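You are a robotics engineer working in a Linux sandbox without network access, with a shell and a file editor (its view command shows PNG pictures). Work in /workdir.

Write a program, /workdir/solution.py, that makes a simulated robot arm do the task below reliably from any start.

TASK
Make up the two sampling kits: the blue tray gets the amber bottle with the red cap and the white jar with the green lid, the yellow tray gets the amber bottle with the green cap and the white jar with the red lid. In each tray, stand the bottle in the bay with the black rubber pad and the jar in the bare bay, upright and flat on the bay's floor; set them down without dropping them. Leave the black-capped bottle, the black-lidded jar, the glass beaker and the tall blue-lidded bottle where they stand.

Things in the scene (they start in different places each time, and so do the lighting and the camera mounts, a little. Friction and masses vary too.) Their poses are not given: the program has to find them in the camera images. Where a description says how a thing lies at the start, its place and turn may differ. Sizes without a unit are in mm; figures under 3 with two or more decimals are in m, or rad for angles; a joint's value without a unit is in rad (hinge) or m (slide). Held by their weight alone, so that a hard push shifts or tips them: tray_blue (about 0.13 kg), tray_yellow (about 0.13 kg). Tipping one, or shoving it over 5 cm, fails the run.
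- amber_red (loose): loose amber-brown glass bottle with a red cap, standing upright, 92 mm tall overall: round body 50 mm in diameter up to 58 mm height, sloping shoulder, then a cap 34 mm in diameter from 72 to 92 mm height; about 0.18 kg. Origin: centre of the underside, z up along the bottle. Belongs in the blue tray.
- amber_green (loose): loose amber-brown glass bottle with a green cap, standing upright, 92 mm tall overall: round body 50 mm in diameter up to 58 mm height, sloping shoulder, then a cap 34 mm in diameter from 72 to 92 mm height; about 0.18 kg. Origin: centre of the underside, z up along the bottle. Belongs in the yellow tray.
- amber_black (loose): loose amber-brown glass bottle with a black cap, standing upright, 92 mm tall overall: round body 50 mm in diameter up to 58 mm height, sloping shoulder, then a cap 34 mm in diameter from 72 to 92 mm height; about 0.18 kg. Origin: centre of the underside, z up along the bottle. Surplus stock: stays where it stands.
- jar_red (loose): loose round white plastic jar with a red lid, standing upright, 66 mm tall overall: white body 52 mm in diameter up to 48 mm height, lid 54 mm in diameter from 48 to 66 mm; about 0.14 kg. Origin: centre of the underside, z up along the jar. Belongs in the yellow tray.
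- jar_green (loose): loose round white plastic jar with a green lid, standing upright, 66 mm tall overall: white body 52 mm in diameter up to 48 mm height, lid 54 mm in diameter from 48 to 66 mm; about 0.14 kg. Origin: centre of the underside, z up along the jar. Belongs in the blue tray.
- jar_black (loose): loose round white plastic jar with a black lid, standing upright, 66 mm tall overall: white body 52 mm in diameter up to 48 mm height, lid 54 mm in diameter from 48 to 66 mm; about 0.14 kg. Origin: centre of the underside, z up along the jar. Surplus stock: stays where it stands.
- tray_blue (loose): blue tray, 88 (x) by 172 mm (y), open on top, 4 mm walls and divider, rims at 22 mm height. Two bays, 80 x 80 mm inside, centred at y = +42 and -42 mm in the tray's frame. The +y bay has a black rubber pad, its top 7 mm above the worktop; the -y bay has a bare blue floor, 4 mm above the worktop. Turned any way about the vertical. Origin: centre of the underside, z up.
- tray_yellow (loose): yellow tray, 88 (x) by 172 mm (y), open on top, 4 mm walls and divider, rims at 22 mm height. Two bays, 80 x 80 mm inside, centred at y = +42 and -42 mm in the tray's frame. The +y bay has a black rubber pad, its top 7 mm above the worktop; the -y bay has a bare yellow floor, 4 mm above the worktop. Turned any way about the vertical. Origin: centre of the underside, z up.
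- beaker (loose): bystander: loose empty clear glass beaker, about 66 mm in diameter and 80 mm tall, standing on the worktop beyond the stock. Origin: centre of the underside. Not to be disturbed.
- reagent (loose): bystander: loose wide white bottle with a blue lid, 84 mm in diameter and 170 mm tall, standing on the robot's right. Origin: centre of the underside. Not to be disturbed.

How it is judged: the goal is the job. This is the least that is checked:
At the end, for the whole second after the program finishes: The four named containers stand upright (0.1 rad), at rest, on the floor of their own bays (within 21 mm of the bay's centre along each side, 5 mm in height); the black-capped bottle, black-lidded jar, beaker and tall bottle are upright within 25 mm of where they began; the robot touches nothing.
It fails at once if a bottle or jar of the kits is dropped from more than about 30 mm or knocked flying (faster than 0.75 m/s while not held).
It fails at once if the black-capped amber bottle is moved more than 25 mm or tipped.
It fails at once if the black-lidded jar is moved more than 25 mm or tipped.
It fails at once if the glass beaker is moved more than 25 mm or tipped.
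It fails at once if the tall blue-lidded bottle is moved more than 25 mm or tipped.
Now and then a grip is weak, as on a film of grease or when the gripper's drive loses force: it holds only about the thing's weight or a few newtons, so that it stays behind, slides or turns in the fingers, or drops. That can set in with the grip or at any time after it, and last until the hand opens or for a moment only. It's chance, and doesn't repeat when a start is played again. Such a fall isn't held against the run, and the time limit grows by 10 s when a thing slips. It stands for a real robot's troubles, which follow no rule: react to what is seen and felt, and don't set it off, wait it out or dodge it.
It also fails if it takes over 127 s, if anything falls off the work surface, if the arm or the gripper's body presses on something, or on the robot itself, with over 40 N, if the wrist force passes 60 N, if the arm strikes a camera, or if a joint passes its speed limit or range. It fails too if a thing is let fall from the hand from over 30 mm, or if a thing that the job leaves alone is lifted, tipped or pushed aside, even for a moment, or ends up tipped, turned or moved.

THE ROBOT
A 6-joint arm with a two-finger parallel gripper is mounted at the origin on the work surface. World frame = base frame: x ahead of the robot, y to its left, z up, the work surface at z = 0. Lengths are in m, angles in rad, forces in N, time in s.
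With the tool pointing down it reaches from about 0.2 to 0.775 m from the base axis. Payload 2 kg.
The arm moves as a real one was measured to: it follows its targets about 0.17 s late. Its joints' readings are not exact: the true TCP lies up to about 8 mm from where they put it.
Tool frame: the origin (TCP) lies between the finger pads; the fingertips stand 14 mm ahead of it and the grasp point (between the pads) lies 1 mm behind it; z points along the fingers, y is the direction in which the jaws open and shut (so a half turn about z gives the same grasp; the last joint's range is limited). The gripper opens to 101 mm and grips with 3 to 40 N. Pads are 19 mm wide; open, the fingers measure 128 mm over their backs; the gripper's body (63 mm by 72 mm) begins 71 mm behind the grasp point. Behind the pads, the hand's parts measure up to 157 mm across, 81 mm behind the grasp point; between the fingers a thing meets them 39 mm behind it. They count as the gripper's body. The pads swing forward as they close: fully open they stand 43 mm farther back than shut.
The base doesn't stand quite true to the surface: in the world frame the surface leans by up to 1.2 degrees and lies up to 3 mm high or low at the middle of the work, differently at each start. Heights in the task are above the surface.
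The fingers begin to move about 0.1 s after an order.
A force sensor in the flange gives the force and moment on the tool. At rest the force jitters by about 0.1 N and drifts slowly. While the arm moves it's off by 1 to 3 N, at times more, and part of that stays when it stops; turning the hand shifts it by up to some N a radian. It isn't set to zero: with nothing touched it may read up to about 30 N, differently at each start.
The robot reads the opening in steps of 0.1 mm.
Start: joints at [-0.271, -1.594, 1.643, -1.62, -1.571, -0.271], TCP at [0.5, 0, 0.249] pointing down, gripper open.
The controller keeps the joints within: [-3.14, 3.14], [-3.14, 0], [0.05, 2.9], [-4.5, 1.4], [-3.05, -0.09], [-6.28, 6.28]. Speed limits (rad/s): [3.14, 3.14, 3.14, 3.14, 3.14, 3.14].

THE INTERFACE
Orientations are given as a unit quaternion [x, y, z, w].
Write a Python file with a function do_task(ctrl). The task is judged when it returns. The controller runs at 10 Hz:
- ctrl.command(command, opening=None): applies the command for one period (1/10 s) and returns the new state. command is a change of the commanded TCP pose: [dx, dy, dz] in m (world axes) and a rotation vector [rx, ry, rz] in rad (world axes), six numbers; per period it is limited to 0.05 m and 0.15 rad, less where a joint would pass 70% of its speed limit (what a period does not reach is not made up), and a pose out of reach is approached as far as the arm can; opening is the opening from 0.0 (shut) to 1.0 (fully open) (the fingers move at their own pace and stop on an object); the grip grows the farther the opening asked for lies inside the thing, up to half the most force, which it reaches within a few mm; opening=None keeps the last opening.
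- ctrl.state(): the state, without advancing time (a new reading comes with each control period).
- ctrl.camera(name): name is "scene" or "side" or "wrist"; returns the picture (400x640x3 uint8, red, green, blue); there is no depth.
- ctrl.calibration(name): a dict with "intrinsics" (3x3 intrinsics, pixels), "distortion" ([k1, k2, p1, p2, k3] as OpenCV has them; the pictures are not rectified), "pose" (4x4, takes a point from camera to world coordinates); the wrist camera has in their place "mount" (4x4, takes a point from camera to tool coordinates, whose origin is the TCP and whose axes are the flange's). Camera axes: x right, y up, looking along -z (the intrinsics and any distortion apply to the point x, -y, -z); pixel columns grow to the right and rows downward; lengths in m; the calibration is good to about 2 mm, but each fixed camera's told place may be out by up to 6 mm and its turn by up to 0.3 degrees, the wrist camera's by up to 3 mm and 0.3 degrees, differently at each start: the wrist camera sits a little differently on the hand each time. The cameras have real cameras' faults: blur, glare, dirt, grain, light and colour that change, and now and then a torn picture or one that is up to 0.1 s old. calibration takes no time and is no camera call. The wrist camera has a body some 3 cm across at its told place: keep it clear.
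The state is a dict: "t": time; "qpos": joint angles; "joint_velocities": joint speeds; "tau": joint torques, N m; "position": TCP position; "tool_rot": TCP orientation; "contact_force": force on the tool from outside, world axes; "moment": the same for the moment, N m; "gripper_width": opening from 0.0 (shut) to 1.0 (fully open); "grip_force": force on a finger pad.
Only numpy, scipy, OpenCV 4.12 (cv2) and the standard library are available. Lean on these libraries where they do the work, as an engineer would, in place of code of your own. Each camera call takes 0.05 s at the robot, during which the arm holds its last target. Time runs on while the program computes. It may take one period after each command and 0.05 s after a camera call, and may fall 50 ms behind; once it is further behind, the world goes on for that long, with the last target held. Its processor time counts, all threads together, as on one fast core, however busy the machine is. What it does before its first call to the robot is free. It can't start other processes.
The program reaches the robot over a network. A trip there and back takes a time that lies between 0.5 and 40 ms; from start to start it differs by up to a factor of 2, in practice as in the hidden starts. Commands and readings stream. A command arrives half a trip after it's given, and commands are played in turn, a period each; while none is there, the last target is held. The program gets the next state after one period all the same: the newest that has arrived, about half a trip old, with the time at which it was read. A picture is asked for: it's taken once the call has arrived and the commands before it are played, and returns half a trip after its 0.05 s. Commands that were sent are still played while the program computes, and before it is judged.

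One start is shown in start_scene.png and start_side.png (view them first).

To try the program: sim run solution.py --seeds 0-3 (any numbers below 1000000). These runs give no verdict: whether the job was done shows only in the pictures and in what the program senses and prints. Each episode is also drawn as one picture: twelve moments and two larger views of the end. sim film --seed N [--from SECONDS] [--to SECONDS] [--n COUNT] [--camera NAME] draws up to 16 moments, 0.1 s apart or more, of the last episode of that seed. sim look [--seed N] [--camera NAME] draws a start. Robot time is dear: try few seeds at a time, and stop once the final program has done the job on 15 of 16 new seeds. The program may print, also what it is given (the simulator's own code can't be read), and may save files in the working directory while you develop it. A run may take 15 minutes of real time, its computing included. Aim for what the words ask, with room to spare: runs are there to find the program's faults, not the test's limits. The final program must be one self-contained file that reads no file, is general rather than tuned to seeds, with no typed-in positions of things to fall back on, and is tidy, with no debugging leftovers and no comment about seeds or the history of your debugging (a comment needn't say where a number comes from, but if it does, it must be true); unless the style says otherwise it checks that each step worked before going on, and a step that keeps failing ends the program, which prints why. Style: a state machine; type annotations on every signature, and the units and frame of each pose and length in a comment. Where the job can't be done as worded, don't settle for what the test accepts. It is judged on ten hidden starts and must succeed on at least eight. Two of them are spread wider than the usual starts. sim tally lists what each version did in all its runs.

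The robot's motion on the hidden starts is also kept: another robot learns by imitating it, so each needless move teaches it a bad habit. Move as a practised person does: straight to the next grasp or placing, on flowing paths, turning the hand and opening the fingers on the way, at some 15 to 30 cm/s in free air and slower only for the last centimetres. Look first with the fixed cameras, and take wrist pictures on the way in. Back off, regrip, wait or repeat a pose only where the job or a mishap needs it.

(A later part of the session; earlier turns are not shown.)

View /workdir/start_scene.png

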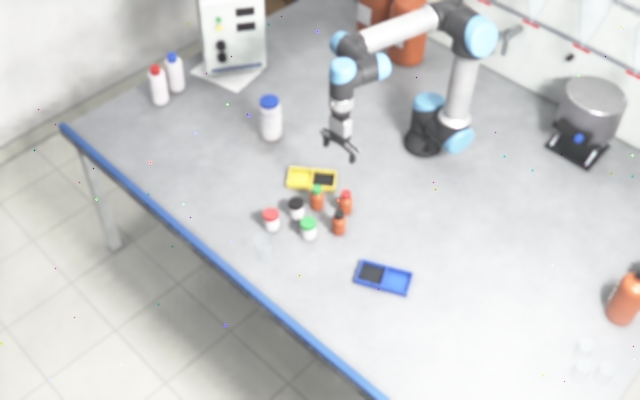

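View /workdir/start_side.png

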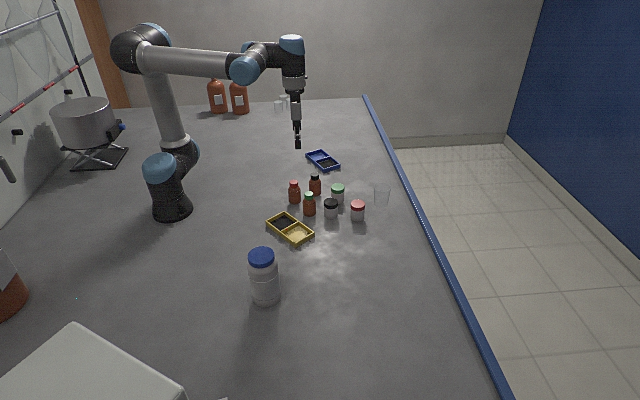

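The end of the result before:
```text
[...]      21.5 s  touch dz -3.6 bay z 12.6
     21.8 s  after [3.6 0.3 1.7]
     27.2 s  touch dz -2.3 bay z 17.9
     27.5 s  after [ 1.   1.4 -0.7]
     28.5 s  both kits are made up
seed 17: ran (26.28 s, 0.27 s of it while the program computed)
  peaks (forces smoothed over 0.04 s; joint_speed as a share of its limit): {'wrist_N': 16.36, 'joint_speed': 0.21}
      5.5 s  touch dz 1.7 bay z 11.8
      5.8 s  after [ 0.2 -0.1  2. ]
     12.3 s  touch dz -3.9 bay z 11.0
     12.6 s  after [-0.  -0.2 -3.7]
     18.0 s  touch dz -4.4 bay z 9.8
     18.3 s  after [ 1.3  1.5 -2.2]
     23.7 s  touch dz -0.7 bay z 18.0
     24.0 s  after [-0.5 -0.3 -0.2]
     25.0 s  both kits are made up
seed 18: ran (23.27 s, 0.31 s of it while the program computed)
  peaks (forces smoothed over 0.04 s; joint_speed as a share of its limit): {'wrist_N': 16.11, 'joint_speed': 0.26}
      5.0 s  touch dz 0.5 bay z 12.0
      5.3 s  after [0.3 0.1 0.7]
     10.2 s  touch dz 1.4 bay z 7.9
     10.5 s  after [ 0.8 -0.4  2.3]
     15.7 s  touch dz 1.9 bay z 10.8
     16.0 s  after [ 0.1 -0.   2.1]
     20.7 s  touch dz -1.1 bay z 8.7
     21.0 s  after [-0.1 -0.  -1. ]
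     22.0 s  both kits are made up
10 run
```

```bash
cd /workdir; python3 dev/show.py 12 14.4 18.6; echo; python3 dev/show.py 13 2.4 3.8; echo;  python3 dev/show.py 16 14.6 15.9; python3 - <<'E'
import pickle,numpy as np,collections
c=collections.Counter()
for s in range(9,19):
    d=pickle.load(open(f'/workdir/data/run{s}.pkl','rb'))
    for t,st,n,a,r in d['F']: c[st,'tray' if n in('blue','yellow') else n[:3],r is not None]+=1
    g=[round(x[2]['grip_force']) for x in d['L'] if x[3]=='carry']; print(s,collections.Counter(g))
print(sorted(c.items()))
E
ls pics | tail -12
```

```text
14.42 reach    [ 0.7 -0.3 -2.5] 0.00 58 [575.9  42.1  94.8] [ 5.  17.6 -4.4] w58.0 g0.0
14.52 reach    [ 0.   0.  -3.1] 0.00 58 [576.2  41.9  91.6] [ 4.8 17.9 -3.8] w58.0 g0.0
14.62 grip     [0. 0. 0.] 0.00 24 [576.4  41.9  88.8] [ 5.4 18.3 -4. ] w58.0 g0.0
14.72 grip     [0. 0. 0.] 0.00 24 [576.5  41.8  87.3] [ 5.5 18.4 -4.6] w46.6 g0.0
14.82 grip     [0. 0. 0.] 0.00 24 [576.6  41.8  86.8] [ 5.8 20.4 -2.5] w34.0 g1.2
14.92 grip     [0. 0. 0.] 0.00 24 [576.7  41.9  87. ] [ 4.3 18.6  0.9] w33.3 g17.9
15.02 carry    [0.  0.  9.1] 0.00 None [576.5  41.9  87.3] [ 5.5 17.3 -7.2] w33.1 g18.6
15.12 carry    [ 0.   0.  16.9] 0.00 None [576.3  41.9  91.9] [ 4.7 18.5 -8.2] w33.0 g18.6
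15.22 carry    [ 0.  -0.9 24.6] 0.00 None [576.4  41.8 103.9] [ 5.3 18.3 -8. ] w32.4 g18.5
15.32 carry    [  0.4 -11.8  23.7] 0.00 None [576.9  40.6 122.9] [ 6.4 18.8 -5.3] w24.1 g0.0
15.42 recover  [0. 0. 0.] 0.00 58 [577.6  35.  143.8] [ 5.8 18.5 -4.8] w24.0 g0.0
15.52 recover  [0. 0. 7.] 0.00 None [577.5  31.2 155.6] [ 4.6 17.6 -4.2] w35.5 g0.0
15.62 recover  [0.  0.  9.7] 0.00 None [577.2  29.8 163.1] [ 5.1 18.6 -4.8] w48.1 g0.0
15.72 recover  [0.  0.  7.9] 0.00 None [577.2  29.4 171.4] [ 5.3 17.  -5.2] w57.8 g0.0
15.82 recover  [0.  0.  6.3] 0.00 None [577.2  29.2 179.7] [ 5.  17.7 -4.8] w58.0 g0.0
15.92 recover  [ 0.  -0.   4.8] 0.00 None [577.2  29.2 186.9] [ 4.8 18.2 -4.5] w58.0 g0.0
16.02 recover  [0.  0.  3.5] 0.00 None [577.2  29.2 192.6] [ 5.8 18.3 -5.2] w58.0 g0.0
16.12 recover  [0. 0. 0.] 0.00 None [577.2  29.2 196.9] [ 5.  18.  -3.8] w58.0 g0.0
16.22 recover  [0. 0. 0.] 0.00 None [577.1  29.2 199. ] [ 5.5 18.  -4. ] w58.0 g0.0
16.32 recover  [0. 0. 0.] 0.00 None [577.1  29.2 199.6] [ 5.8 18.1 -4.4] w58.0 g0.0
16.68 reach    [-0.1  2.1 -7.2] -0.00 None [577.1  29.4 199.6] [ 5.7 17.6 -3.5] w58.0 g0.0
16.77 reach    [ -0.3   4.2 -14.5] -0.00 58 [577.2  30.5 195.5] [ 5.3 17.5 -2.9] w58.0 g0.0
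16.88 reach    [ -0.3   4.6 -19.2] -0.00 58 [577.1  33.3 185.5] [ 4.7 17.9 -2.9] w58.0 g0.0
17.02 reach    [ -0.2   2.3 -16.4] -0.00 58 [576.6  38.3 165.4] [ 5.6 16.9 -4.2] w58.0 g0.0
17.12 reach    [ -0.1   0.9 -14. ] -0.00 58 [576.5  40.6 152.3] [ 5.  18.  -4.2] w58.0 g0.0
17.27 reach    [ -0.   -0.  -11.3] -0.00 58 [576.1  42.6 134.1] [ 5.4 17.5 -4.7] w58.0 g0.0
17.38 reach    [ 0.   0.  -9.5] 0.00 58 [576.2  43.  124.4] [ 5.2 18.8 -3.6] w58.0 g0.0
17.48 reach    [ 0.   0.  -7.7] 0.00 58 [576.1  43.2 114.7] [ 4.9 18.  -4.1] w58.0 g0.0
17.57 reach    [ 0.   0.  -6.1] 0.00 58 [576.1  43.2 106. ] [ 5.4 18.2 -4.3] w58.0 g0.0
17.73 reach    [-0.2 -0.1 -4.5] 0.00 58 [575.9  43.2  96.5] [ 4.9 17.6 -5. ] w58.0 g0.0
17.83 reach    [ 0.   0.  -3.4] 0.00 58 [575.9  43.2  92.4] [ 4.2 17.6 -4.6] w58.0 g0.0
17.93 grip     [0. 0. 0.] 0.00 24 [575.9  43.2  88.9] [ 5.1 18.  -3.5] w58.0 g0.0
18.03 grip     [0. 0. 0.] 0.00 24 [575.8  43.2  87.1] [ 5.  18.  -4.2] w46.6 g0.0
18.13 grip     [0. 0. 0.] 0.00 24 [575.8  43.2  86.5] [ 5.1 20.6 -2.7] w34.0 g1.2
18.23 grip     [0. 0. 0.] 0.00 24 [576.   43.3  86.6] [ 4.1 19.2  1.1] w33.3 g17.8
18.33 carry    [0.  0.  9.1] 0.00 None [575.8  43.3  86.9] [ 5.7 18.3 -7.4] w33.1 g18.7
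18.43 carry    [ 0.  0. 17.] 0.00 None [575.5  43.3  91.6] [ 4.7 18.1 -7.4] w33.1 g18.7
18.53 carry    [ 0.  -0.9 24.7] 0.00 None [575.6  43.2 103.5] [ 4.6 18.  -7.6] w33.1 g18.7
16.52 recover amber_green [576.  44.   0.] [ 0.1 -0.5  0.7]
16.88 reach amber_green [576.1  43.5   0.7] [-0.   0.   0.3]
17.12 reach amber_green [576.   43.5   1. ] [ 0.  -0.3  0.3]
17.57 reach amber_green [576.   43.3   1.3] [-0.2 -0.1  0.2]

2.48 reach    [ 0.   0.  -3.2] 0.00 78 [540.8  40.9  55. ] [-2.8 31.   9.2] w78.0 g0.0
2.58 grip     [0. 0. 0.] 0.00 44 [540.8  40.9  51.8] [-3.2 31.7  9.3] w78.0 g0.0
2.67 grip     [0. 0. 0.] 0.00 44 [540.7  40.9  50.2] [-3.2 30.7  9.4] w66.7 g0.0
2.77 grip     [0. 0. 0.] 0.00 44 [540.8  41.   49.6] [-3.3 33.1 11.1] w53.9 g1.9
2.88 grip     [0. 0. 0.] 0.00 44 [541.   40.9  49.8] [-5.2 31.3 16.5] w53.5 g19.4
2.98 carry    [0.  0.  9.1] 0.00 None [540.7  40.9  50.1] [-2.5 31.6  7.8] w53.8 g9.4
3.08 carry    [ 0.   0.  16.5] 0.00 None [540.5  40.9  54.9] [-3.1 30.7  7. ] w53.9 g5.1
3.17 carry    [ 0.   0.  23.8] 0.00 None [540.7  40.8  66.6] [-3.8 30.7  7.1] w53.8 g4.4
3.27 carry    [ 0.1 -1.1 26. ] -0.00 None [541.   40.8  85.2] [-3.6 30.9  9.2] w46.1 g0.0
3.38 recover  [0. 0. 0.] 0.00 78 [541.6  40.2 106.8] [-2.7 31.1  9.5] w44.0 g0.0
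3.48 recover  [0.  0.  6.9] 0.00 None [541.4  39.9 119.1] [-4.4 32.2  9.5] w55.4 g0.0
3.58 recover  [ 0.   0.  13.6] 0.00 None [541.   39.9 127.1] [-3.  31.3  8.3] w68.1 g0.0
3.67 recover  [ 0.   0.  13.3] 0.00 None [541.   39.8 137.6] [-2.7 30.9  8.4] w77.9 g0.0
3.77 recover  [-0.  -0.  11.1] 0.00 None [541.1  39.7 149.8] [-3.5 32.3  8.7] w78.0 g0.0

14.68 reach    [ 0.   0.  -3.3] 0.00 58 [435.4 -40.9  93.3] [ 7.9 -1.8  9. ] w58.0 g0.0
14.78 grip     [0. 0. 0.] 0.00 24 [435.4 -40.6  90.2] [ 8.2 -2.2  8.2] w58.0 g0.0
14.88 grip     [0. 0. 0.] 0.00 24 [435.4 -40.5  88.6] [ 8.4 -2.3  9.4] w46.6 g0.0
14.97 grip     [0. 0. 0.] 0.00 24 [435.5 -40.5  88.1] [ 8.4  0.5 11.1] w34.0 g1.3
15.07 grip     [0. 0. 0.] 0.00 24 [435.7 -40.5  88.2] [ 7.  -0.4 16.6] w33.3 g17.1
15.18 carry    [0. 0. 8.] 0.00 None [435.5 -40.5  88.5] [ 8.2 -2.   7.3] w33.1 g18.4
15.28 carry    [-0.4  1.  15. ] -0.00 None [435.2 -40.4  92.7] [ 8.4 -2.3  7.2] w33.6 g9.5
15.38 carry    [-6.2 15.7 13.8] -0.00 None [434.9 -39.  102.8] [ 7.  -3.6  8.2] w33.1 g9.0
15.47 carry    [-9.  22.8  7.3] -0.00 None [431.8 -30.2 115.3] [ 8.6 -4.6  9.2] w24.7 g0.0
15.57 recover  [0. 0. 0.] 0.00 58 [425.9 -14.9 125. ] [ 7.7 -1.3  9.5] w24.0 g0.0
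15.68 recover  [0.  0.  6.3] 0.00 None [422.1  -5.9 130.1] [ 8.3 -1.6  9.3] w35.5 g0.0
15.78 recover  [-0.   0.  12.2] 0.00 None [420.5  -2.6 135.2] [ 7.4 -1.9  7.8] w48.1 g0.0
15.88 recover  [ 0.   0.  11.8] 0.00 None [420.1  -1.6 143.9] [ 8.4 -1.3  8.7] w57.8 g0.0
9 Counter({21: 40, 19: 36})
10 Counter({21: 43, 19: 42})
11 Counter({21: 60, 19: 53})
12 Counter({21: 51, 19: 43, 18: 1, 0: 1})
13 Counter({21: 47, 19: 44, 9: 1, 5: 1, 4: 1, 0: 1})
14 Counter({19: 50, 21: 45})
15 Counter({19: 50, 21: 47})
16 Counter({21: 45, 19: 39, 9: 2, 18: 1, 0: 1})
17 Counter({19: 55, 21: 40})
18 Counter({19: 40, 21: 35})
[(('carry', 'amb', False), 2), (('carry', 'amb', True), 38), (('carry', 'jar', True), 49), (('carry', 'tray', False), 8), (('carry', 'tray', True), 81), (('reach', 'amb', False), 2), (('reach', 'amb', True), 66), (('reach', 'jar', True), 63), (('recover', 'amb', True), 2), (('recover', 'jar', True), 1), (('release', 'amb', True), 20), (('release', 'jar', True), 20)]
film_49_12.png
film_49_13.png
film_49_14.png
film_49_15.png
film_49_16.png
film_49_17.png
film_49_18.png
film_49_9.png
m0.png
m1.png
m2.png
w.png
```

```bash
cd /workdir; cp solution.py dev/v1.py; python3 - <<'E'
s=open('solution.py').read()
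def rep(a,b,n=1):
    global s
    assert s.count(a)>=1,a
    s=s.replace(a,b)
def between(a,b,new):
    global s
    i=s.index(a); j=s.index(b,i) if b else len(s); s=s[:i]+new+s[j:]
rep("from scipy.optimize import least_squares","from scipy.optimize import least_squares, minimize")
rep("from dataclasses import dataclass, field","from dataclasses import dataclass, field, replace")
rep("    tip_height: float = 0.0  # where the fingertips end when they grip the cap\n","")
rep(", tip_height=0.074",""); rep(", tip_height=0.041","")
rep('''    position: Array  # m, world: centre of its underside


@dataclass
class Tray:''','''    position: Array  # m, world: centre of its underside
    axis: Array = field(default_factory=UP.copy)  # unit vector, world: from its underside to its cap

    @property
    def tilt(self) -> float:
        """Its angle from upright (rad)."""
        return float(np.arccos(np.clip(self.axis[2], -1.0, 1.0)))

    @property
    def lean(self) -> Rotation:
        """The least rotation (world) that takes it from upright to how it is."""
        hinge = np.cross(UP, self.axis)
        return Rotation.from_rotvec(hinge / (np.linalg.norm(hinge) + 1e-12) * self.tilt)

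    def at(self, height: float) -> Array:
        """The point (m, world) on its axis at a height (m) from its underside."""
        return self.position + height * self.axis

    def in_world(self, points: Array) -> Array:
        """Points (m, its own frame) in the world."""
        return self.lean.apply(points) + self.position


@dataclass
class Tray:''')
rep('''SQUEEZE = 0.010      # m, how far inside a cap the opening is ordered to grip it
''','''SQUEEZE = 0.010      # m, how far inside a cap the opening is ordered to grip it
GRIP_DEPTH = 0.008   # m below a cap's top: the point of its axis that is gripped
OVERREACH = 0.011    # m by which the fingertips pass that point
''')
rep('''def pointing_down(yaw: float) -> Rotation:
    """Tool orientation (world) with the fingers down and tool x at yaw from world x."""
    return Rotation.from_euler("xz", [np.pi, yaw])
''','''def load_spheres(shape: Shape) -> Array:
    """A carried container as spheres: rows of x, y, z, radius (m, its own frame)."""
    edge = cylinder(shape.radius - 0.006, 0.007, 0.007)[:32:4]
    return np.vstack([np.insert(edge, 3, 0.008, axis=1), (0.0, 0.0, 0.035, shape.radius + 0.002)])


def turns(yaws: Array) -> Rotation:
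    """Rotations about world z by each of the yaws (rad)."""
    return Rotation.from_rotvec(np.outer(yaws, UP))


POINTING_DOWN = Rotation.from_rotvec([np.pi, 0.0, 0.0])  # tool frame to world, tool x along world x
ALL_ROUND = turns(np.radians(np.arange(0, 360, 5)))
''')
rep('''    shape, position = container.shape, container.position
    cap = cylinder(shape.cap_radius, shape.cap_base, shape.height) + position
    body = cylinder(shape.radius, 0.0, shape.body_top) + position
''','''    shape = container.shape
    cap = container.in_world(cylinder(shape.cap_radius, shape.cap_base, shape.height))
    body = container.in_world(cylinder(shape.radius, 0.0, shape.body_top))
''')
between("def locate_cap(","def locate_tray(",'''def locate_cap(view: View, container: Container) -> Array | None:
    """A container's position (m, world) from its cap, or None if that is not about where expected."""
    shape = container.shape
    position, agreement = container.position, 0.0
    for bottom in (shape.cap_base, shape.height):  # its side may mirror another colour: then its top alone
        model = container.lean.apply(cylinder(shape.cap_radius - FACETS, bottom, shape.height))
        fit = fit_outline(view, container.colour, model, container.position, 0.0, view.clear)
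        if fit.agreement > agreement and fit.coverage > 0.3:
            position, agreement = fit.position, fit.agreement
        if agreement > 0.75:
            break
    if agreement < 0.5 or abs(position[2] - container.position[2]) > 0.03:
        return None
    # The distance comes from the cap's apparent size, which counts for more from close by.
    top = shape.height * container.axis
    sight = position + top - view.eye
    distance, expected = np.linalg.norm(sight), np.linalg.norm(container.position + top - view.eye)
    if container.tilt < STANDING:
        expected = distance * (container.position[2] + top[2] - view.eye[2]) / sight[2]
    trust = 1.0 / (1.0 + (distance / 0.28) ** 4)
    return view.eye + sight * (trust + (1.0 - trust) * expected / distance) - top


''')
rep('''KITS = {''','''STANDING = 0.15  # rad, the tilt below which a container counts as standing
KITS = {''')
rep('''        if container.position[2] + shape.height < view.eye[2] - 0.1:
            view.erase(clear, cylinder(shape.radius + 0.004, 0.0, shape.height) + container.position)
''','''        view.erase(clear, container.in_world(cylinder(shape.radius + 0.004, 0.0, shape.height)))
''')
rep('''        """Zero a picture layer inside the outline of points (m, world); grow in pixels."""
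''','''        """Zero a picture layer inside the outline of points (m, world); grow in pixels."""
        points = points[points @ self.projection[2, :3] + self.projection[2, 3] > 0.01]  # before the lens
        if len(points) < 3:
            return
''')
rep('''# ---------------------------------------------------------------------- motion
''','''# ------------------------------------------------- finding a container that fell

def find_fallen(views: list[View], container: Container) -> Container | None:
    """A container wherever it is and however it leans, or None if its cap is not to be seen.

    The other containers must have been explained in the views.
    """
    shape = container.shape
    middle = (shape.cap_base + shape.height) / 2  # m, of the cap above the underside
    sightings = [(*peak(sum(view.match(container.colour, z, ring(0.0, shape.cap_radius)) for view in views),
                        SEARCHED), z) for z in np.arange(0.025, 0.11, 0.015)]
    cell, found, height = max(sightings, key=lambda sighting: sighting[1])
    if found < 0.5:
        return None
    start = cell + height * UP  # m, world: the cap's middle
    cap = cylinder(shape.cap_radius - FACETS, shape.cap_base, shape.height)
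    body = np.vstack([cylinder(shape.radius - FACETS, 0.0, shape.body_top), cylinder(0.014, 0.0, shape.cap_base)])

    windows = []  # for each view: a window's corner (pixels), and each pixel's vote for cap and for body
    for view in views:
        centre, size = view.project(start).round(), 301 if view.on_wrist else 91
        if not (0 < centre[0] < PICTURE_SIZE[0] and 0 < centre[1] < PICTURE_SIZE[1]):
            continue
        coloured = view.evidence(container.colour)
        amber = 0.5 * (2 * view.evidence("amber") - view.clear) if shape is BOTTLE else 0.0 * coloured
        weight = 0.2 if view.on_wrist else 1.0
        votes = [cv2.getRectSubPix(weight * layer, (size, size), tuple(centre))
                 for layer in (2.5 * coloured - view.clear, amber)]
        windows.append((view, centre - size // 2, votes))

    def lying_as(guess: Array) -> Container:
        """guess: the cap's shift (cm, world) and the axis's swing from upright (0.3 rad)."""
        axis = Rotation.from_rotvec(np.append(0.3 * guess[3:], 0.0)).apply(UP)
        return replace(container, position=start + 0.01 * guess[:3] - middle * axis, axis=axis)

    def misfit(guess: Array) -> float:
        trial = lying_as(guess)
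        parts, total = (trial.in_world(cap), trial.in_world(body)), 0.0
        for view, corner, votes in windows:
            canvas = np.zeros(votes[0].shape, np.uint8)
            cap_in_front = (view.eye - trial.at(shape.cap_base)) @ trial.axis > 0
            for part in (1, 0) if cap_in_front else (0, 1):
                outline = cv2.convexHull(((view.project(parts[part]) - corner) * 16).astype(np.int32))
                cv2.fillConvexPoly(canvas, outline, part + 1, shift=4)
            total += votes[0][canvas == 1].sum() + votes[1][canvas == 2].sum()
        return -float(total)

    def refine(guess: Array, step: float, budget: int) -> Array:
        simplex = np.vstack([guess, guess + step * np.eye(5)])
        return minimize(misfit, guess, method="Nelder-Mead",
                        options={"initial_simplex": simplex, "maxfev": budget}).x

    guesses = [np.array([0, 0, 0, swing * np.cos(a), swing * np.sin(a)]) / 0.3
               for swing in (0.3, 0.9, np.pi / 2) for a in np.radians(np.arange(0, 360, 30))]
    best = min((refine(guess, 0.8, 90) for guess in sorted(guesses, key=misfit)[:5]), key=misfit)
    return lying_as(refine(refine(best, 0.5, 150), 0.25, 150))


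# ---------------------------------------------------------------------- motion
''')
rep('''TURN_ARM = 0.24       # m of path that one rad of turning counts as
''','''TURN_ARM = np.array([0.45, 0.45, 0.24])  # m of path that one rad about world x, y, z counts as
''')
rep("MARGIN = 0.016 ","MARGIN = 0.018 ")
rep("turn_length = np.linalg.norm(turn) * TURN_ARM + 1e-9","turn_length = np.linalg.norm(turn * TURN_ARM) + 1e-9")
between("def plan(","class Robot:",'''def in_line(positions: Array, rotations: Rotation, pose: Pose, slack: float) -> Array:
    """Whether TCP poses lie straight above or below a pose, within a slack (m)."""
    return ((np.linalg.norm((positions - pose.position)[..., :2], axis=-1) < slack)
            & ((rotations * pose.rotation.inv()).magnitude() < 0.04))


def plan(start: Pose, goal: Pose, leaving: Array, arriving: Array, obstacles: Array,
         least_drop: float, end_speed: float) -> Path:
    """The lowest arch that keeps clear of the obstacles and comes down by least_drop (m) or more.

    leaving, arriving: the hand and its load as spheres (m, tool frame) at the two ends.
    """
    at_ends = np.minimum(separation(start.position[None], start.rotation, leaving, obstacles),
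                         separation(goal.position[None], goal.rotation, arriving, obstacles))[0]
    needed = np.where(at_ends < 0.002, MARGIN, np.minimum(MARGIN, 0.7 * at_ends))
    fine = PERIOD / 2  # s
    keep = np.exp(-fine / SMOOTHING)
    least_rise = 0.0 if start.position[2] > goal.position[2] + least_drop + 0.03 else 0.04
    extras = (0.0, 0.012, 0.025, 0.04, 0.055, 0.07, 0.09, 0.11, 0.14, 0.2)  # m
    for up, down in sorted(itertools.product(extras, extras), key=lambda extra: np.hypot(*extra)):
        path = arch(start, goal, least_rise + up, least_drop + down, end_speed, fine)
        actual = start.position + lfilter([1 - keep], [1, -keep], path.positions - start.position, axis=0)
        near = separation(actual[:: len(actual) // 12 + 1], path.rotations[:: len(actual) // 12 + 1],
                          arriving, obstacles).min(axis=0) < 0.1
        gaps = separation(actual, path.rotations, arriving, obstacles[near])
        early = slice(path.clear_at + 4)
        gaps[early] = separation(actual[early], path.rotations[early], leaving, obstacles[near])
        at_an_end = in_line(actual, path.rotations, start, 0.004) | in_line(actual, path.rotations, goal, 0.004)
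        if np.all(gaps[~at_an_end] >= needed[near]):
            return arch(start, goal, least_rise + up, least_drop + down, end_speed, PERIOD)
    raise TaskError("there is no clear way to the next grasp or placing")


def choose_pose(point: Array, held_at: Array, rotations: Rotation, present: Rotation,
                spheres: Array, obstacles: Array) -> tuple[Pose, float]:
    """The pose that brings held_at (m, tool frame) to a point (m, world) with room for the hand
    and little turning, out of the given orientations; and that room (m), negative if none."""
    positions = point - rotations.apply(held_at)
    room = separation(positions, rotations, spheres, obstacles).min(axis=1)
    wrist = positions - rotations.apply((0.0, 0.0, 0.319))  # m, world
    out = np.linalg.norm(wrist[:, :2], axis=1)
    room[(out < 0.2) | (np.hypot(out - 0.08, wrist[:, 2] - 0.09) > 0.785)] = -1.0  # out of reach
    best = int(np.argmax(np.minimum(room, 0.024) - 0.006 * (rotations * present.inv()).magnitude()))
    return Pose(positions[best], rotations[best]), float(room[best])


''')
between("class Robot:",None,'''class Robot:
    """The arm, the gripper and the cameras, and what was last asked of them."""

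    def __init__(self, ctrl: Any) -> None:
        self.ctrl = ctrl
        self.cameras = {name: Camera(ctrl.calibration(name)) for name in ("scene", "side", "wrist")}
        self.state = ctrl.state()
        self.target = self.pose
        self.opening = MAX_WIDTH  # m, asked of the gripper with every step

    @property
    def pose(self) -> Pose:
        return Pose(np.array(self.state["position"]), Rotation.from_quat(self.state["tool_rot"]))

    @property
    def width(self) -> float:
        """The gripper's opening as read (m)."""
        return float(np.clip(self.state["gripper_width"], 0.0, 1.0)) * MAX_WIDTH

    @property
    def grip_force(self) -> float:
        """Force on a finger pad (N)."""
        return float(self.state["grip_force"])

    @property
    def force(self) -> Array:
        """Force on the tool (N, world), with the sensor's offset."""
        return np.array(self.state["contact_force"])

    def step(self, target: Pose | None = None) -> None:
        """One period toward a pose; None keeps the last."""
        target = target or self.target
        shift = target.position - self.target.position
        turn = (target.rotation * self.target.rotation.inv()).as_rotvec()
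        scale = 1.0 / max(1.0, np.linalg.norm(shift) / 0.04, np.linalg.norm(turn) / 0.14)
        self.state = self.ctrl.command(np.append(shift, turn) * scale, self.opening / MAX_WIDTH)
        self.target = Pose(self.target.position + shift * scale,
                           Rotation.from_rotvec(turn * scale) * self.target.rotation)

    def shift(self, offset: Array) -> None:
        """One period, moving the target by an offset (m, world)."""
        self.step(Pose(self.target.position + offset, self.target.rotation))

    def follow(self, path: Path, goal: Callable[[], Array] | None = None,
               opening: float | None = None) -> Iterator[float]:
        """Play a path, bending it to end at goal() (m, world) and taking up an opening (m) on
        the way. After each period, yields the length (m) of path still to be commanded."""
        end = path.positions[-1]
        lengths = np.linalg.norm(np.diff(path.positions, axis=0, append=end[None]), axis=1)
        bend = np.zeros(3)  # m, world
        for i, left in enumerate(np.cumsum(lengths[::-1])[::-1]):
            if i >= min(path.clear_at, len(lengths) - 3):
                self.opening = opening or self.opening
                wanted = goal() - end - bend if goal else np.zeros(3)
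                bend += wanted / max(1.0, np.linalg.norm(wanted) / 0.008)
            self.step(Pose(path.positions[i] + bend, path.rotations[i]))
            yield float(left)

    def play(self, path: Path) -> None:
        for _ in self.follow(path):
            pass

    def rise(self, height: float) -> None:
        """Raise the hand by a height (m)."""
        raised = Pose(self.target.position + height * UP, self.target.rotation)
        self.play(arch(self.target, raised, 0.0, 0.0, 0.08, PERIOD))

    def settle(self) -> None:
        """Wait for the arm to stand still, and take where it stands as the target."""
        for _ in range(10):
            self.step()
            if np.max(np.abs(self.state["joint_velocities"])) < 0.015:
                break
        self.target = self.pose

    def open(self, width: float) -> None:
        """Open the fingers to a width (m) and wait for them."""
        self.opening = width
        for _ in range(12):
            if self.width > width - 0.004:
                return
            self.step()
        raise TaskError("the fingers do not open")

    def look(self, name: str, frames: int = 1) -> View:
        """A view from a camera; several frames, to be taken at rest, are merged."""
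        self.state = self.ctrl.state()
        tool = np.eye(4)
        tool[:3, :3], tool[:3, 3] = self.pose.rotation.as_matrix(), self.pose.position
        pictures = [self.ctrl.camera(name) for _ in range(frames)]
        picture = pictures[0] if frames == 1 else np.mean(pictures, axis=0, dtype=np.float32)
        return View(self.cameras[name], picture, tool, self.width)

    def look_round(self) -> list[View]:
        """Views from the scene, side and wrist cameras, to be taken at rest."""
        return [self.look("scene", 2), self.look("side", 3), self.look("wrist")]


# --------------------------------------------------------------------- the job

MAX_MISHAPS = 5      # with any one container
FIRM_GRIP = 14.0     # N on a pad; a sound grip has about 20
EASE = 0.0002        # m of extra opening that halves the grip, for a soft set-down
TOUCH_FORCE = 3.0    # N, up on the tool, that shows a set-down
BUMP_FORCE = 15.0    # N that shows a collision
FEEL_FROM = 0.004    # m above a floor from where the load is lowered by feel
FEEL_SPEED = 0.02    # m/s
SEARCH_HEIGHT = 0.2  # m, world z of the TCP when looking for a fallen container


class State(Enum):
    SURVEY = auto()
    CHOOSE = auto()
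    REACH = auto()
    GRIP = auto()
    CARRY = auto()
    SET_DOWN = auto()
    RELEASE = auto()
    INSPECT = auto()
    PUT_ASIDE = auto()  # the grip has gone weak
    RECOVER = auto()    # the container has left the fingers
    SEARCH = auto()     # the container is not where it was expected
    DONE = auto()


class KitJob:
    """The state machine: each state's method does its step, checks it and names the next."""

    def __init__(self, ctrl: Any) -> None:
        self.robot = Robot(ctrl)
        self.containers: dict[str, Container] = {}
        self.trays: dict[str, Tray] = {}
        self.todo = list(KITS)
        self.mishaps = dict.fromkeys(KITS, 0)
        self.hang = np.zeros(3)       # m, tool frame: the held container's underside
        self.hang_axis = -UP          # unit vector, tool frame: the held container's axis
        self.picked_at = np.zeros(3)  # m, world: where its underside was when it was gripped
        self.floor = 0.0              # m, world z: what it is being set down on
        self.free_force = 0.0         # N, world z: the reading while it hangs free

    def run(self) -> None:
        steps = {State.SURVEY: self.survey, State.CHOOSE: self.choose, State.REACH: self.reach,
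                 State.GRIP: self.grip, State.CARRY: self.carry, State.SET_DOWN: self.set_down,
                 State.RELEASE: self.release, State.INSPECT: self.inspect,
                 State.PUT_ASIDE: self.put_aside, State.RECOVER: self.recover, State.SEARCH: self.search}
        state = State.SURVEY
        while state is not State.DONE:
            state = steps[state]()

    # ---- what the states share

    @property
    def item(self) -> Container:
        """The container being worked on."""
        return self.containers[self.todo[0]]

    @property
    def open_width(self) -> float:
        """The opening (m) with which the fingers pass the item's cap."""
        return 2 * (self.item.shape.cap_radius + FINGER_GAP)

    def report(self, message: str) -> None:
        print(f"{self.robot.state['t']:5.1f} s  {message}")

    def mishap(self, trouble: str, remedy: State) -> State:
        """Count a mishap with the item, and give up if there have been too many."""
        self.report(f"{self.item.name}: {trouble}")
        self.mishaps[self.item.name] += 1
        if self.mishaps[self.item.name] > MAX_MISHAPS:
            raise TaskError(f"{self.item.name} keeps failing; last, {trouble}")
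        return remedy

    def bay(self, container: Container) -> Array:
        """Centre of the floor of a container's bay (m, world)."""
        return self.trays[KITS[container.name]].bay(container.shape)

    def in_bay(self, container: Container) -> bool:
        """Whether a container stands within its bay's walls and on its floor."""
        yaw = self.trays[KITS[container.name]].yaw
        offset = abs(posed(container.position - self.bay(container), np.zeros(3), -yaw))  # m, tray frame
        return bool(max(offset[:2]) < BAY_HALF - container.shape.radius + 0.004 and offset[2] < 0.012
                    and container.tilt < STANDING)

    def obstacles(self, without: Container | None = None) -> Array:
        """Everything on the worktop as upright cylinders: x, y, top, radius (m, world)."""
        rows = [(*tray.bay(shape)[:2], tray.position[2] + TRAY_RIM, 0.060)
                for tray in self.trays.values() for shape in BAY_FLOOR]
        for thing in self.containers.values():
            if thing is not without:
                shape, bulge = thing.shape, np.sin(thing.tilt) * UP
                rows += [(*(thing.at(height) + radius * bulge), radius) for height, radius in (
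                    (shape.height, shape.cap_radius), ((shape.body_top + shape.cap_base) / 2, shape.radius),
                    (shape.body_top / 3, shape.radius))]
        return np.array(rows)

    def holding(self) -> bool:
        """Whether the item's cap is still between the fingers; if so, move the item along."""
        if abs(self.robot.width - 2 * self.item.shape.cap_radius) > 0.004:
            return False
        pose = self.robot.pose
        self.item.position = pose.position + pose.rotation.apply(self.hang)
        self.item.axis = pose.rotation.apply(self.hang_axis)
        return True

    def check_hang(self, view: View) -> None:
        """Measure how the item hangs in the hand: it may have slid."""
        item, pose = self.item, self.robot.pose
        fix = locate_cap(view, item)
        if fix is not None:
            if abs(fix[2] - item.position[2]) < 0.005:  # within the error of the picture's depth
                top = item.shape.height * item.axis
                fix = slide_to_height(view, fix + top, item.position[2] + top[2]) - top
            item.position, self.hang = fix, pose.rotation.inv().apply(fix - pose.position)

    def ease_grip(self) -> None:
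        """Lighten a firm grip, so that the item slides rather than presses when it lands."""
        if self.robot.grip_force > FIRM_GRIP and self.robot.opening < self.robot.width - SQUEEZE / 2:
            self.robot.opening = self.robot.width + EASE

    def choose_grasp(self, held_at: Array) -> Pose:
        """A pose that brings held_at (m, tool frame) to the item's cap. A tipped item is taken
        with the hand leaning toward its cap, so that it leans no further when setting it down."""
        item = self.item
        options = [ALL_ROUND * POINTING_DOWN]
        if item.tilt >= STANDING:
            hinge = item.lean.as_rotvec() / item.tilt
            square = turns(np.arctan2(item.axis[1], item.axis[0]) + np.array([0.0, np.pi])) * POINTING_DOWN
            options = [Rotation.from_rotvec(hinge * min(item.tilt, lean)) * square for lean in (0.8, 0.6, 1.0, 0.45)]
        for rotations in options:
            pose, room = choose_pose(item.at(item.shape.height - GRIP_DEPTH), held_at, rotations,
                                     self.robot.target.rotation, hand_spheres(self.open_width),
                                     self.obstacles(without=item))
            if room > 0.001:
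                return pose
        raise TaskError(f"there is no room, or no reach, to grip {item.name}")

    def spot_to_put_aside(self) -> Array | None:
        """A free place (m, world) on the worktop that the item can go straight down to."""
        robot, item = self.robot, self.item
        if item.tilt >= STANDING:
            return None
        if np.linalg.norm((item.position - self.picked_at)[:2]) < 0.006:
            return self.picked_at
        place = robot.target.position + robot.target.rotation.apply(self.hang)
        place[2] = min(self.picked_at[2], self.trays[KITS[item.name]].position[2])
        room = separation((place - robot.target.rotation.apply(self.hang))[None], robot.target.rotation,
                          self.with_load(hand_spheres(self.open_width)), self.obstacles(without=item))
        return place if room.min() > 0.010 else None

    def with_load(self, hand: Array) -> Array:
        """The hand's spheres with those of the held item (m, tool frame)."""
        load = load_spheres(self.item.shape)
        load[:, :3] = replace(self.item, position=self.hang, axis=self.hang_axis * -np.sign(-self.hang_axis[2] + 1e-9) * 1).position + Rotation.align_vectors([self.hang_axis], [UP])[0].apply(load[:, :3])
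        return np.vstack([hand, load])

    def accept_item(self) -> State:
        """With the item located and the hand open: finished if it is in its bay, else again."""
        item = self.item
        if not self.in_bay(item):
            return State.REACH
        self.report(f"{item.name} stands in the {KITS[item.name]} tray")
        self.todo.pop(0)
        return State.CHOOSE

    # ---- the states of the job

    def survey(self) -> State:
        """Map the worktop from where the arm stands."""
        for attempts_left in (2, 1, 0):
            views = self.robot.look_round()
            try:
                self.containers, self.trays = map_worktop(views, sharp=views[1])
                break
            except TaskError:
                if not attempts_left:
                    raise
        return State.CHOOSE

    def choose(self) -> State:
        """Order what is left for short empty moves and little carrying over other things."""
        if not self.todo:
            return State.INSPECT

        def cost(order: tuple[str, ...]) -> float:
            places = {name: c.position[:2] for name, c in self.containers.items()}  # m, world
            hand, total = self.robot.target.position[:2], 0.0
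            for name in order:
                start, end = places.pop(name), self.bay(self.containers[name])[:2]
                others, line = np.array(list(places.values())) - start, end - start
                nearest = np.clip(others @ line / (line @ line + 1e-9), 0.0, 1.0)[:, None] * line
                crossed = np.count_nonzero(np.linalg.norm(others - nearest, axis=1) < 0.07)
                total += np.linalg.norm(start - hand) + 0.15 * crossed
                hand = places[name] = end
            return total

        self.todo = list(min(itertools.permutations(self.todo), key=cost))
        return State.REACH

    def reach(self) -> State:
        """Bring the open fingers round the item's cap, correcting by wrist pictures."""
        robot, item = self.robot, self.item
        held_at = np.array([0.0, 0.0, tip_reach(2 * item.shape.cap_radius) - OVERREACH])  # m, tool frame
        grasp = self.choose_grasp(held_at)

        def goal() -> Array:
            return item.at(item.shape.height - GRIP_DEPTH) - grasp.rotation.apply(held_at)

        if in_line(robot.target.position, robot.target.rotation, grasp, 0.008):
            path = arch(robot.target, grasp, 0.0, 0.0, 0.03, PERIOD)
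        else:
            path = plan(robot.target, grasp, hand_spheres(robot.width), hand_spheres(self.open_width),
                        self.obstacles(), least_drop=0.06, end_speed=0.03)
        marks = [0.08, 0.045, 0.012]  # m before the end at which a picture is due
        fixes: list[Array] = []
        free = robot.force
        for left in robot.follow(path, goal, self.open_width):
            if np.linalg.norm(robot.force - free) > BUMP_FORCE:
                return self.mishap("the hand bumped into something", State.SEARCH)
            if marks and left < marks[0]:
                fix = locate_cap(robot.look("wrist"), item)
                if fix is not None:  # a picture may be old, so a fix must agree with another
                    if not fixes or np.linalg.norm(fix - fixes[-1]) < 0.005:
                        marks.pop(0)
                    fixes.append(fix)
                    item.position = np.median(fixes[-3:], axis=0) if len(fixes) > 2 else fix
                elif not fixes and left < 0.04:
                    return self.mishap("its cap is not where it was expected", State.SEARCH)
        while np.linalg.norm(error := goal() - robot.target.position) > 0.0015:
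            robot.shift(error / max(1.0, np.linalg.norm(error) / 0.005))
        if np.linalg.norm(robot.pose.position - robot.target.position) > 0.012:
            robot.settle()
            if np.linalg.norm(goal() - robot.target.position) > 0.003:
                return self.mishap("the arm fell short of it", State.REACH)
        return State.GRIP

    def grip(self) -> State:
        """Close on the cap, and check by opening and force that it is held."""
        robot, item = self.robot, self.item
        robot.opening = 2 * item.shape.cap_radius - SQUEEZE
        for _ in range(7):
            robot.step()
            if robot.grip_force > FIRM_GRIP:
                break
        to_tool = robot.pose.rotation.inv()
        self.picked_at = item.position
        self.hang, self.hang_axis = to_tool.apply(item.position - robot.pose.position), to_tool.apply(item.axis)
        if not self.holding():
            return self.mishap("the fingers did not close on its cap", State.SEARCH)
        if robot.grip_force < FIRM_GRIP:
            robot.open(self.open_width)
            return self.mishap("the grip is weak", State.GRIP)
        return State.CARRY

    def carry(self) -> State:
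        """Take the item, upright, to just above its bay's floor, correcting by wrist pictures."""
        robot, item = self.robot, self.item
        colour, obstacles = KITS[item.name], self.obstacles(without=item)
        upright = replace(item, axis=robot.target.rotation.apply(self.hang_axis)).lean.inv() * robot.target.rotation
        above, room = choose_pose(self.bay(item) + FEEL_FROM * UP, self.hang, ALL_ROUND * upright,
                                  robot.target.rotation, hand_spheres(self.open_width), obstacles)
        if room < 0.0:
            raise TaskError(f"there is no room, or no reach, to set {item.name} in its bay")

        def goal() -> Array:
            return self.bay(item) + FEEL_FROM * UP - above.rotation.apply(self.hang)

        load = self.with_load(hand_spheres(robot.width))
        worktop = (0.0, 0.0, self.trays[colour].position[2], 1.0)
        path = plan(robot.target, above, load, load, np.vstack([obstacles, worktop]),
                    least_drop=0.04, end_speed=FEEL_SPEED)
        marks = [0.09, 0.045]  # m before the end at which a picture is due
        seen = False
        forces = [robot.force]
        for left in robot.follow(path, goal):
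            if not self.holding():
                return self.mishap("it slipped out of the fingers", State.RECOVER)
            self.free_force = float(np.median(forces[-8:], axis=0)[2])
            push = robot.force - np.median(forces[-8:], axis=0)
            forces.append(robot.force)
            if left < 0.04 and push[2] > 2 * TOUCH_FORCE:
                break
            if len(forces) > 3 and np.linalg.norm(push) > BUMP_FORCE:
                robot.rise(0.02)
                return self.mishap("it bumped into something", State.CARRY)
            if left < 0.015:
                self.ease_grip()
            elif left > 0.06 and robot.grip_force < FIRM_GRIP and self.spot_to_put_aside() is not None:
                return self.mishap("the grip has gone weak", State.PUT_ASIDE)
            if marks and 0.015 < left < marks[0]:
                view = robot.look("wrist")
                self.check_hang(view)
                tray = locate_tray(view, self.trays[colour], list(self.containers.values()))
                if tray is not None:  # a picture may be old, so a fix must agree with another
                    if not seen or np.linalg.norm(tray.bay(item.shape) - self.bay(item)) < 0.005:
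                        marks.pop(0)
                    self.trays[colour], seen = tray, True
        self.floor = self.bay(item)[2]
        return State.SET_DOWN

    def set_down(self) -> State:
        """Lower the item until the floor takes its weight."""
        robot, item = self.robot, self.item
        while True:
            if not self.holding():
                return self.mishap("it slipped out of the fingers", State.RECOVER)
            # In a weak grip it slides up without a push to be felt, but it stands by then.
            if robot.force[2] - self.free_force > TOUCH_FORCE or item.position[2] < self.floor - 0.011:
                break
            self.ease_grip()
            robot.shift(-FEEL_SPEED * PERIOD * UP)
        if item.position[2] > self.floor + 0.011:
            robot.shift((robot.pose.position[2] - robot.target.position[2]) * UP)
            self.check_hang(robot.look("wrist"))
            if item.position[2] > self.floor + 0.011:
                robot.opening = 2 * item.shape.cap_radius - SQUEEZE
                robot.step()
                return self.mishap("it came down on something", State.CARRY)
        return State.RELEASE

    def release(self) -> State:
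        """Open the fingers, and check with the wrist camera where the item stands."""
        robot, item = self.robot, self.item
        robot.opening = self.open_width
        robot.shift((robot.pose.position[2] + 0.001 - robot.target.position[2]) * UP)  # stop pressing
        robot.open(self.open_width)
        item.axis, item.position[2] = UP.copy(), max(item.position[2], self.floor - 0.004)
        for _ in range(2):
            fix = locate_cap(robot.look("wrist"), item)
            if fix is not None and np.linalg.norm(fix - item.position) < 0.012:
                item.position = fix
                if np.linalg.norm(fix - self.bay(item)) < BAY_HALF and not self.in_bay(item):
                    break
                return self.accept_item()
        return self.mishap("it does not stand as it was set down", State.SEARCH)

    def inspect(self) -> State:
        """Lift the hand clear, and check that all four containers are still in their bays."""
        self.robot.rise(0.08)
        self.robot.settle()
        views = self.robot.look_round()
        for name in KITS:
            container = self.containers[name]
            _, found = peak(container_score(views, container.shape, container.colour),
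                            ~farther_than(0.025, container.position))
            self.report(f"inspect {name} {found:.2f}")
            if found < 0.4:
                self.todo = [name]
                return self.mishap("it is not to be seen in its bay", State.SEARCH)
        self.report("both kits are made up")
        return State.DONE

    # ---- the states that follow a mishap

    def put_aside(self) -> State:
        """Bring the item down on the worktop before it falls, to be gripped afresh."""
        robot = self.robot
        place = self.spot_to_put_aside()
        self.floor = place[2]
        goal = place + FEEL_FROM * UP - robot.target.rotation.apply(self.hang)
        while np.linalg.norm(way := goal - robot.target.position) > 0.001:
            self.ease_grip()
            robot.shift(np.append(way[:2], np.clip(way[2], min(0.6 * way[2], -0.004), 0.0).clip(-0.025)))
            if not self.holding():
                return State.RECOVER
            if way[2] > -0.002 or robot.force[2] - self.free_force > 2 * TOUCH_FORCE:
                break
        return State.SET_DOWN

    def recover(self) -> State:
        """Stop, open the hand and look whether the item stands below where it slipped."""
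        robot, item = self.robot, self.item
        robot.opening = self.open_width
        robot.settle()
        robot.open(self.open_width)
        over_bay = np.linalg.norm((item.position - self.bay(item))[:2]) < BAY_HALF
        floor = self.bay(item)[2] if over_bay else self.picked_at[2]
        item.position, item.axis = np.append(item.position[:2], floor), UP.copy()
        fix = locate_cap(robot.look("wrist"), item)
        if fix is None or abs(fix[2] - floor) > 0.006 or np.linalg.norm(fix - self.picked_at) > 0.015:
            return State.SEARCH
        item.position = fix
        return State.REACH

    def search(self) -> State:
        """Find the item with all the cameras, the wrist camera above it, once it lies still."""
        robot, item = self.robot, self.item
        robot.open(max(self.open_width, robot.opening))
        robot.rise(max(SEARCH_HEIGHT - robot.target.position[2], 0.005))
        before = None
        for _ in range(6):
            robot.settle()
            views = robot.look_round()
            for other in self.containers.values():
                if other is not item and other.colour in ("red", "green", "black"):
                    explain(views, other)
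            found = find_fallen(views, item)
            if found is None:
                continue
            cap = found.at(item.shape.height)
            self.report(f"found {np.round(found.position,3)} {np.round(found.axis,2)}")
            item.position, item.axis = found.position, found.axis
            if np.linalg.norm((cap - robot.target.position)[:2]) > 0.06 or robot.target.rotation.apply(UP)[2] > -0.99:
                hand = hand_spheres(robot.width)
                over, room = choose_pose(np.append(cap[:2], SEARCH_HEIGHT), np.zeros(3), ALL_ROUND * POINTING_DOWN,
                                         robot.target.rotation, hand, self.obstacles())
                if room < 0.0:
                    raise TaskError(f"{item.name} has gone out of reach")
                robot.play(plan(robot.target, over, hand, hand, self.obstacles(), least_drop=-0.035, end_speed=0.05))
            elif found.tilt < 2 * STANDING and found.position[2] < 0.016 and (
                    (fix := locate_cap(views[2], replace(found, axis=UP, position=cap - item.shape.height * UP))) is not None):
                item.position, item.axis = fix, UP.copy()
                break
            elif before is not None and np.linalg.norm(cap - before) < 0.008:
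                break
            before = cap
        else:
            raise TaskError(f"{item.name} is not to be found lying still")
        if item.tilt > 2.0:
            raise TaskError(f"{item.name} has landed upside down")
        colour = KITS[item.name]
        self.trays[colour] = locate_tray(views[2], self.trays[colour], list(self.containers.values())) or self.trays[colour]
        return self.accept_item()


def do_task(ctrl: Any) -> None:
    cv2.setNumThreads(1)
    try:
        KitJob(ctrl).run()
    except TaskError as error:
        print(f"Stopped: {error}")
''')
rep("replace(self.item, position=self.hang, axis=self.hang_axis * -np.sign(-self.hang_axis[2] + 1e-9) * 1).position + Rotation","self.hang + Rotation")
open('solution.py','w').write(s)
E
cat > dev/drop.py <<'E'

# fault injection: let go of the load part-way through some carries
import random as _r
_follow=Robot.follow; _DROPS=[]; _N=[0]
def _f(self,path,goal=None,opening=None):
    at=None
    if _STATE[0]=='carry':
        _N[0]+=1
        rng=_r.Random(int(self.cameras['scene'].pose[0,3]*1e5)+_N[0])
        if len(_DROPS)<2 and _JOB[0].mishaps[_JOB[0].item.name]==0: at=int(rng.uniform(.2,.6)*len(path.positions))
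    for i,x in enumerate(_follow(self,path,goal,opening)):
        if i==at:
            keep=self.opening; self.opening=self.width+.003; _DROPS.append(1); _G[0]=1
            print('INJECT',self.state['t'],_JOB[0].item.name,np.round(_JOB[0].item.position,3))
        if at is not None and i==at+2: self.opening=keep
        yield x
_G=[0]
Robot.follow=_f
_sp=KitJob.spot_to_put_aside
KitJob.spot_to_put_aside=lambda s:None if _G[0] else _sp(s)
E
dev/run.sh 19-22 dev/drop.py
```

```text
seed 19: stopped at 0.00 s: the program stopped with an error, or used up its computing time (0.0 s)
  peaks (forces smoothed over 0.04 s; joint_speed as a share of its limit): {'wrist_N': 0.0, 'joint_speed': 0.0}
    Traceback (most recent call last):
      File "/workdir/dev/logged.py", line 257
        """Whether TCP poses lie straight above or below a pose, within a slack (m)."""
        ^^^^^^^^^^^^^^^^^^^^^^^^^^^^^^^^^^^^^^^^^^^^^^^^^^^^^^^^^^^^^^^^^^^^^^^^^^^^^^^
    IndentationError: expected an indented block after function definition on line 256
seed 20: stopped at 0.00 s: the program stopped with an error, or used up its computing time (0.0 s)
  peaks (forces smoothed over 0.04 s; joint_speed as a share of its limit): {'wrist_N': 0.0, 'joint_speed': 0.0}
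    Traceback (most recent call last):
      File "/workdir/dev/logged.py", line 257
        """Whether TCP poses lie straight above or below a pose, within a slack (m)."""
        ^^^^^^^^^^^^^^^^^^^^^^^^^^^^^^^^^^^^^^^^^^^^^^^^^^^^^^^^^^^^^^^^^^^^^^^^^^^^^^^
    IndentationError: expected an indented block after function definition on line 256
seed 21: stopped at 0.00 s: the program stopped with an error, or used up its computing time (0.0 s)
  peaks (forces smoothed over 0.04 s; joint_speed as a share of its limit): {'wrist_N': 0.0, 'joint_speed': 0.0}
    Traceback (most recent call last):
      File "/workdir/dev/logged.py", line 257
        """Whether TCP poses lie straight above or below a pose, within a slack (m)."""
        ^^^^^^^^^^^^^^^^^^^^^^^^^^^^^^^^^^^^^^^^^^^^^^^^^^^^^^^^^^^^^^^^^^^^^^^^^^^^^^^
    IndentationError: expected an indented block after function definition on line 256
seed 22: stopped at 0.00 s: the program stopped with an error, or used up its computing time (0.0 s)
  peaks (forces smoothed over 0.04 s; joint_speed as a share of its limit): {'wrist_N': 0.0, 'joint_speed': 0.0}
    Traceback (most recent call last):
      File "/workdir/dev/logged.py", line 257
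        """Whether TCP poses lie straight above or below a pose, within a slack (m)."""
        ^^^^^^^^^^^^^^^^^^^^^^^^^^^^^^^^^^^^^^^^^^^^^^^^^^^^^^^^^^^^^^^^^^^^^^^^^^^^^^^
    IndentationError: expected an indented block after function definition on line 256
4 run
```

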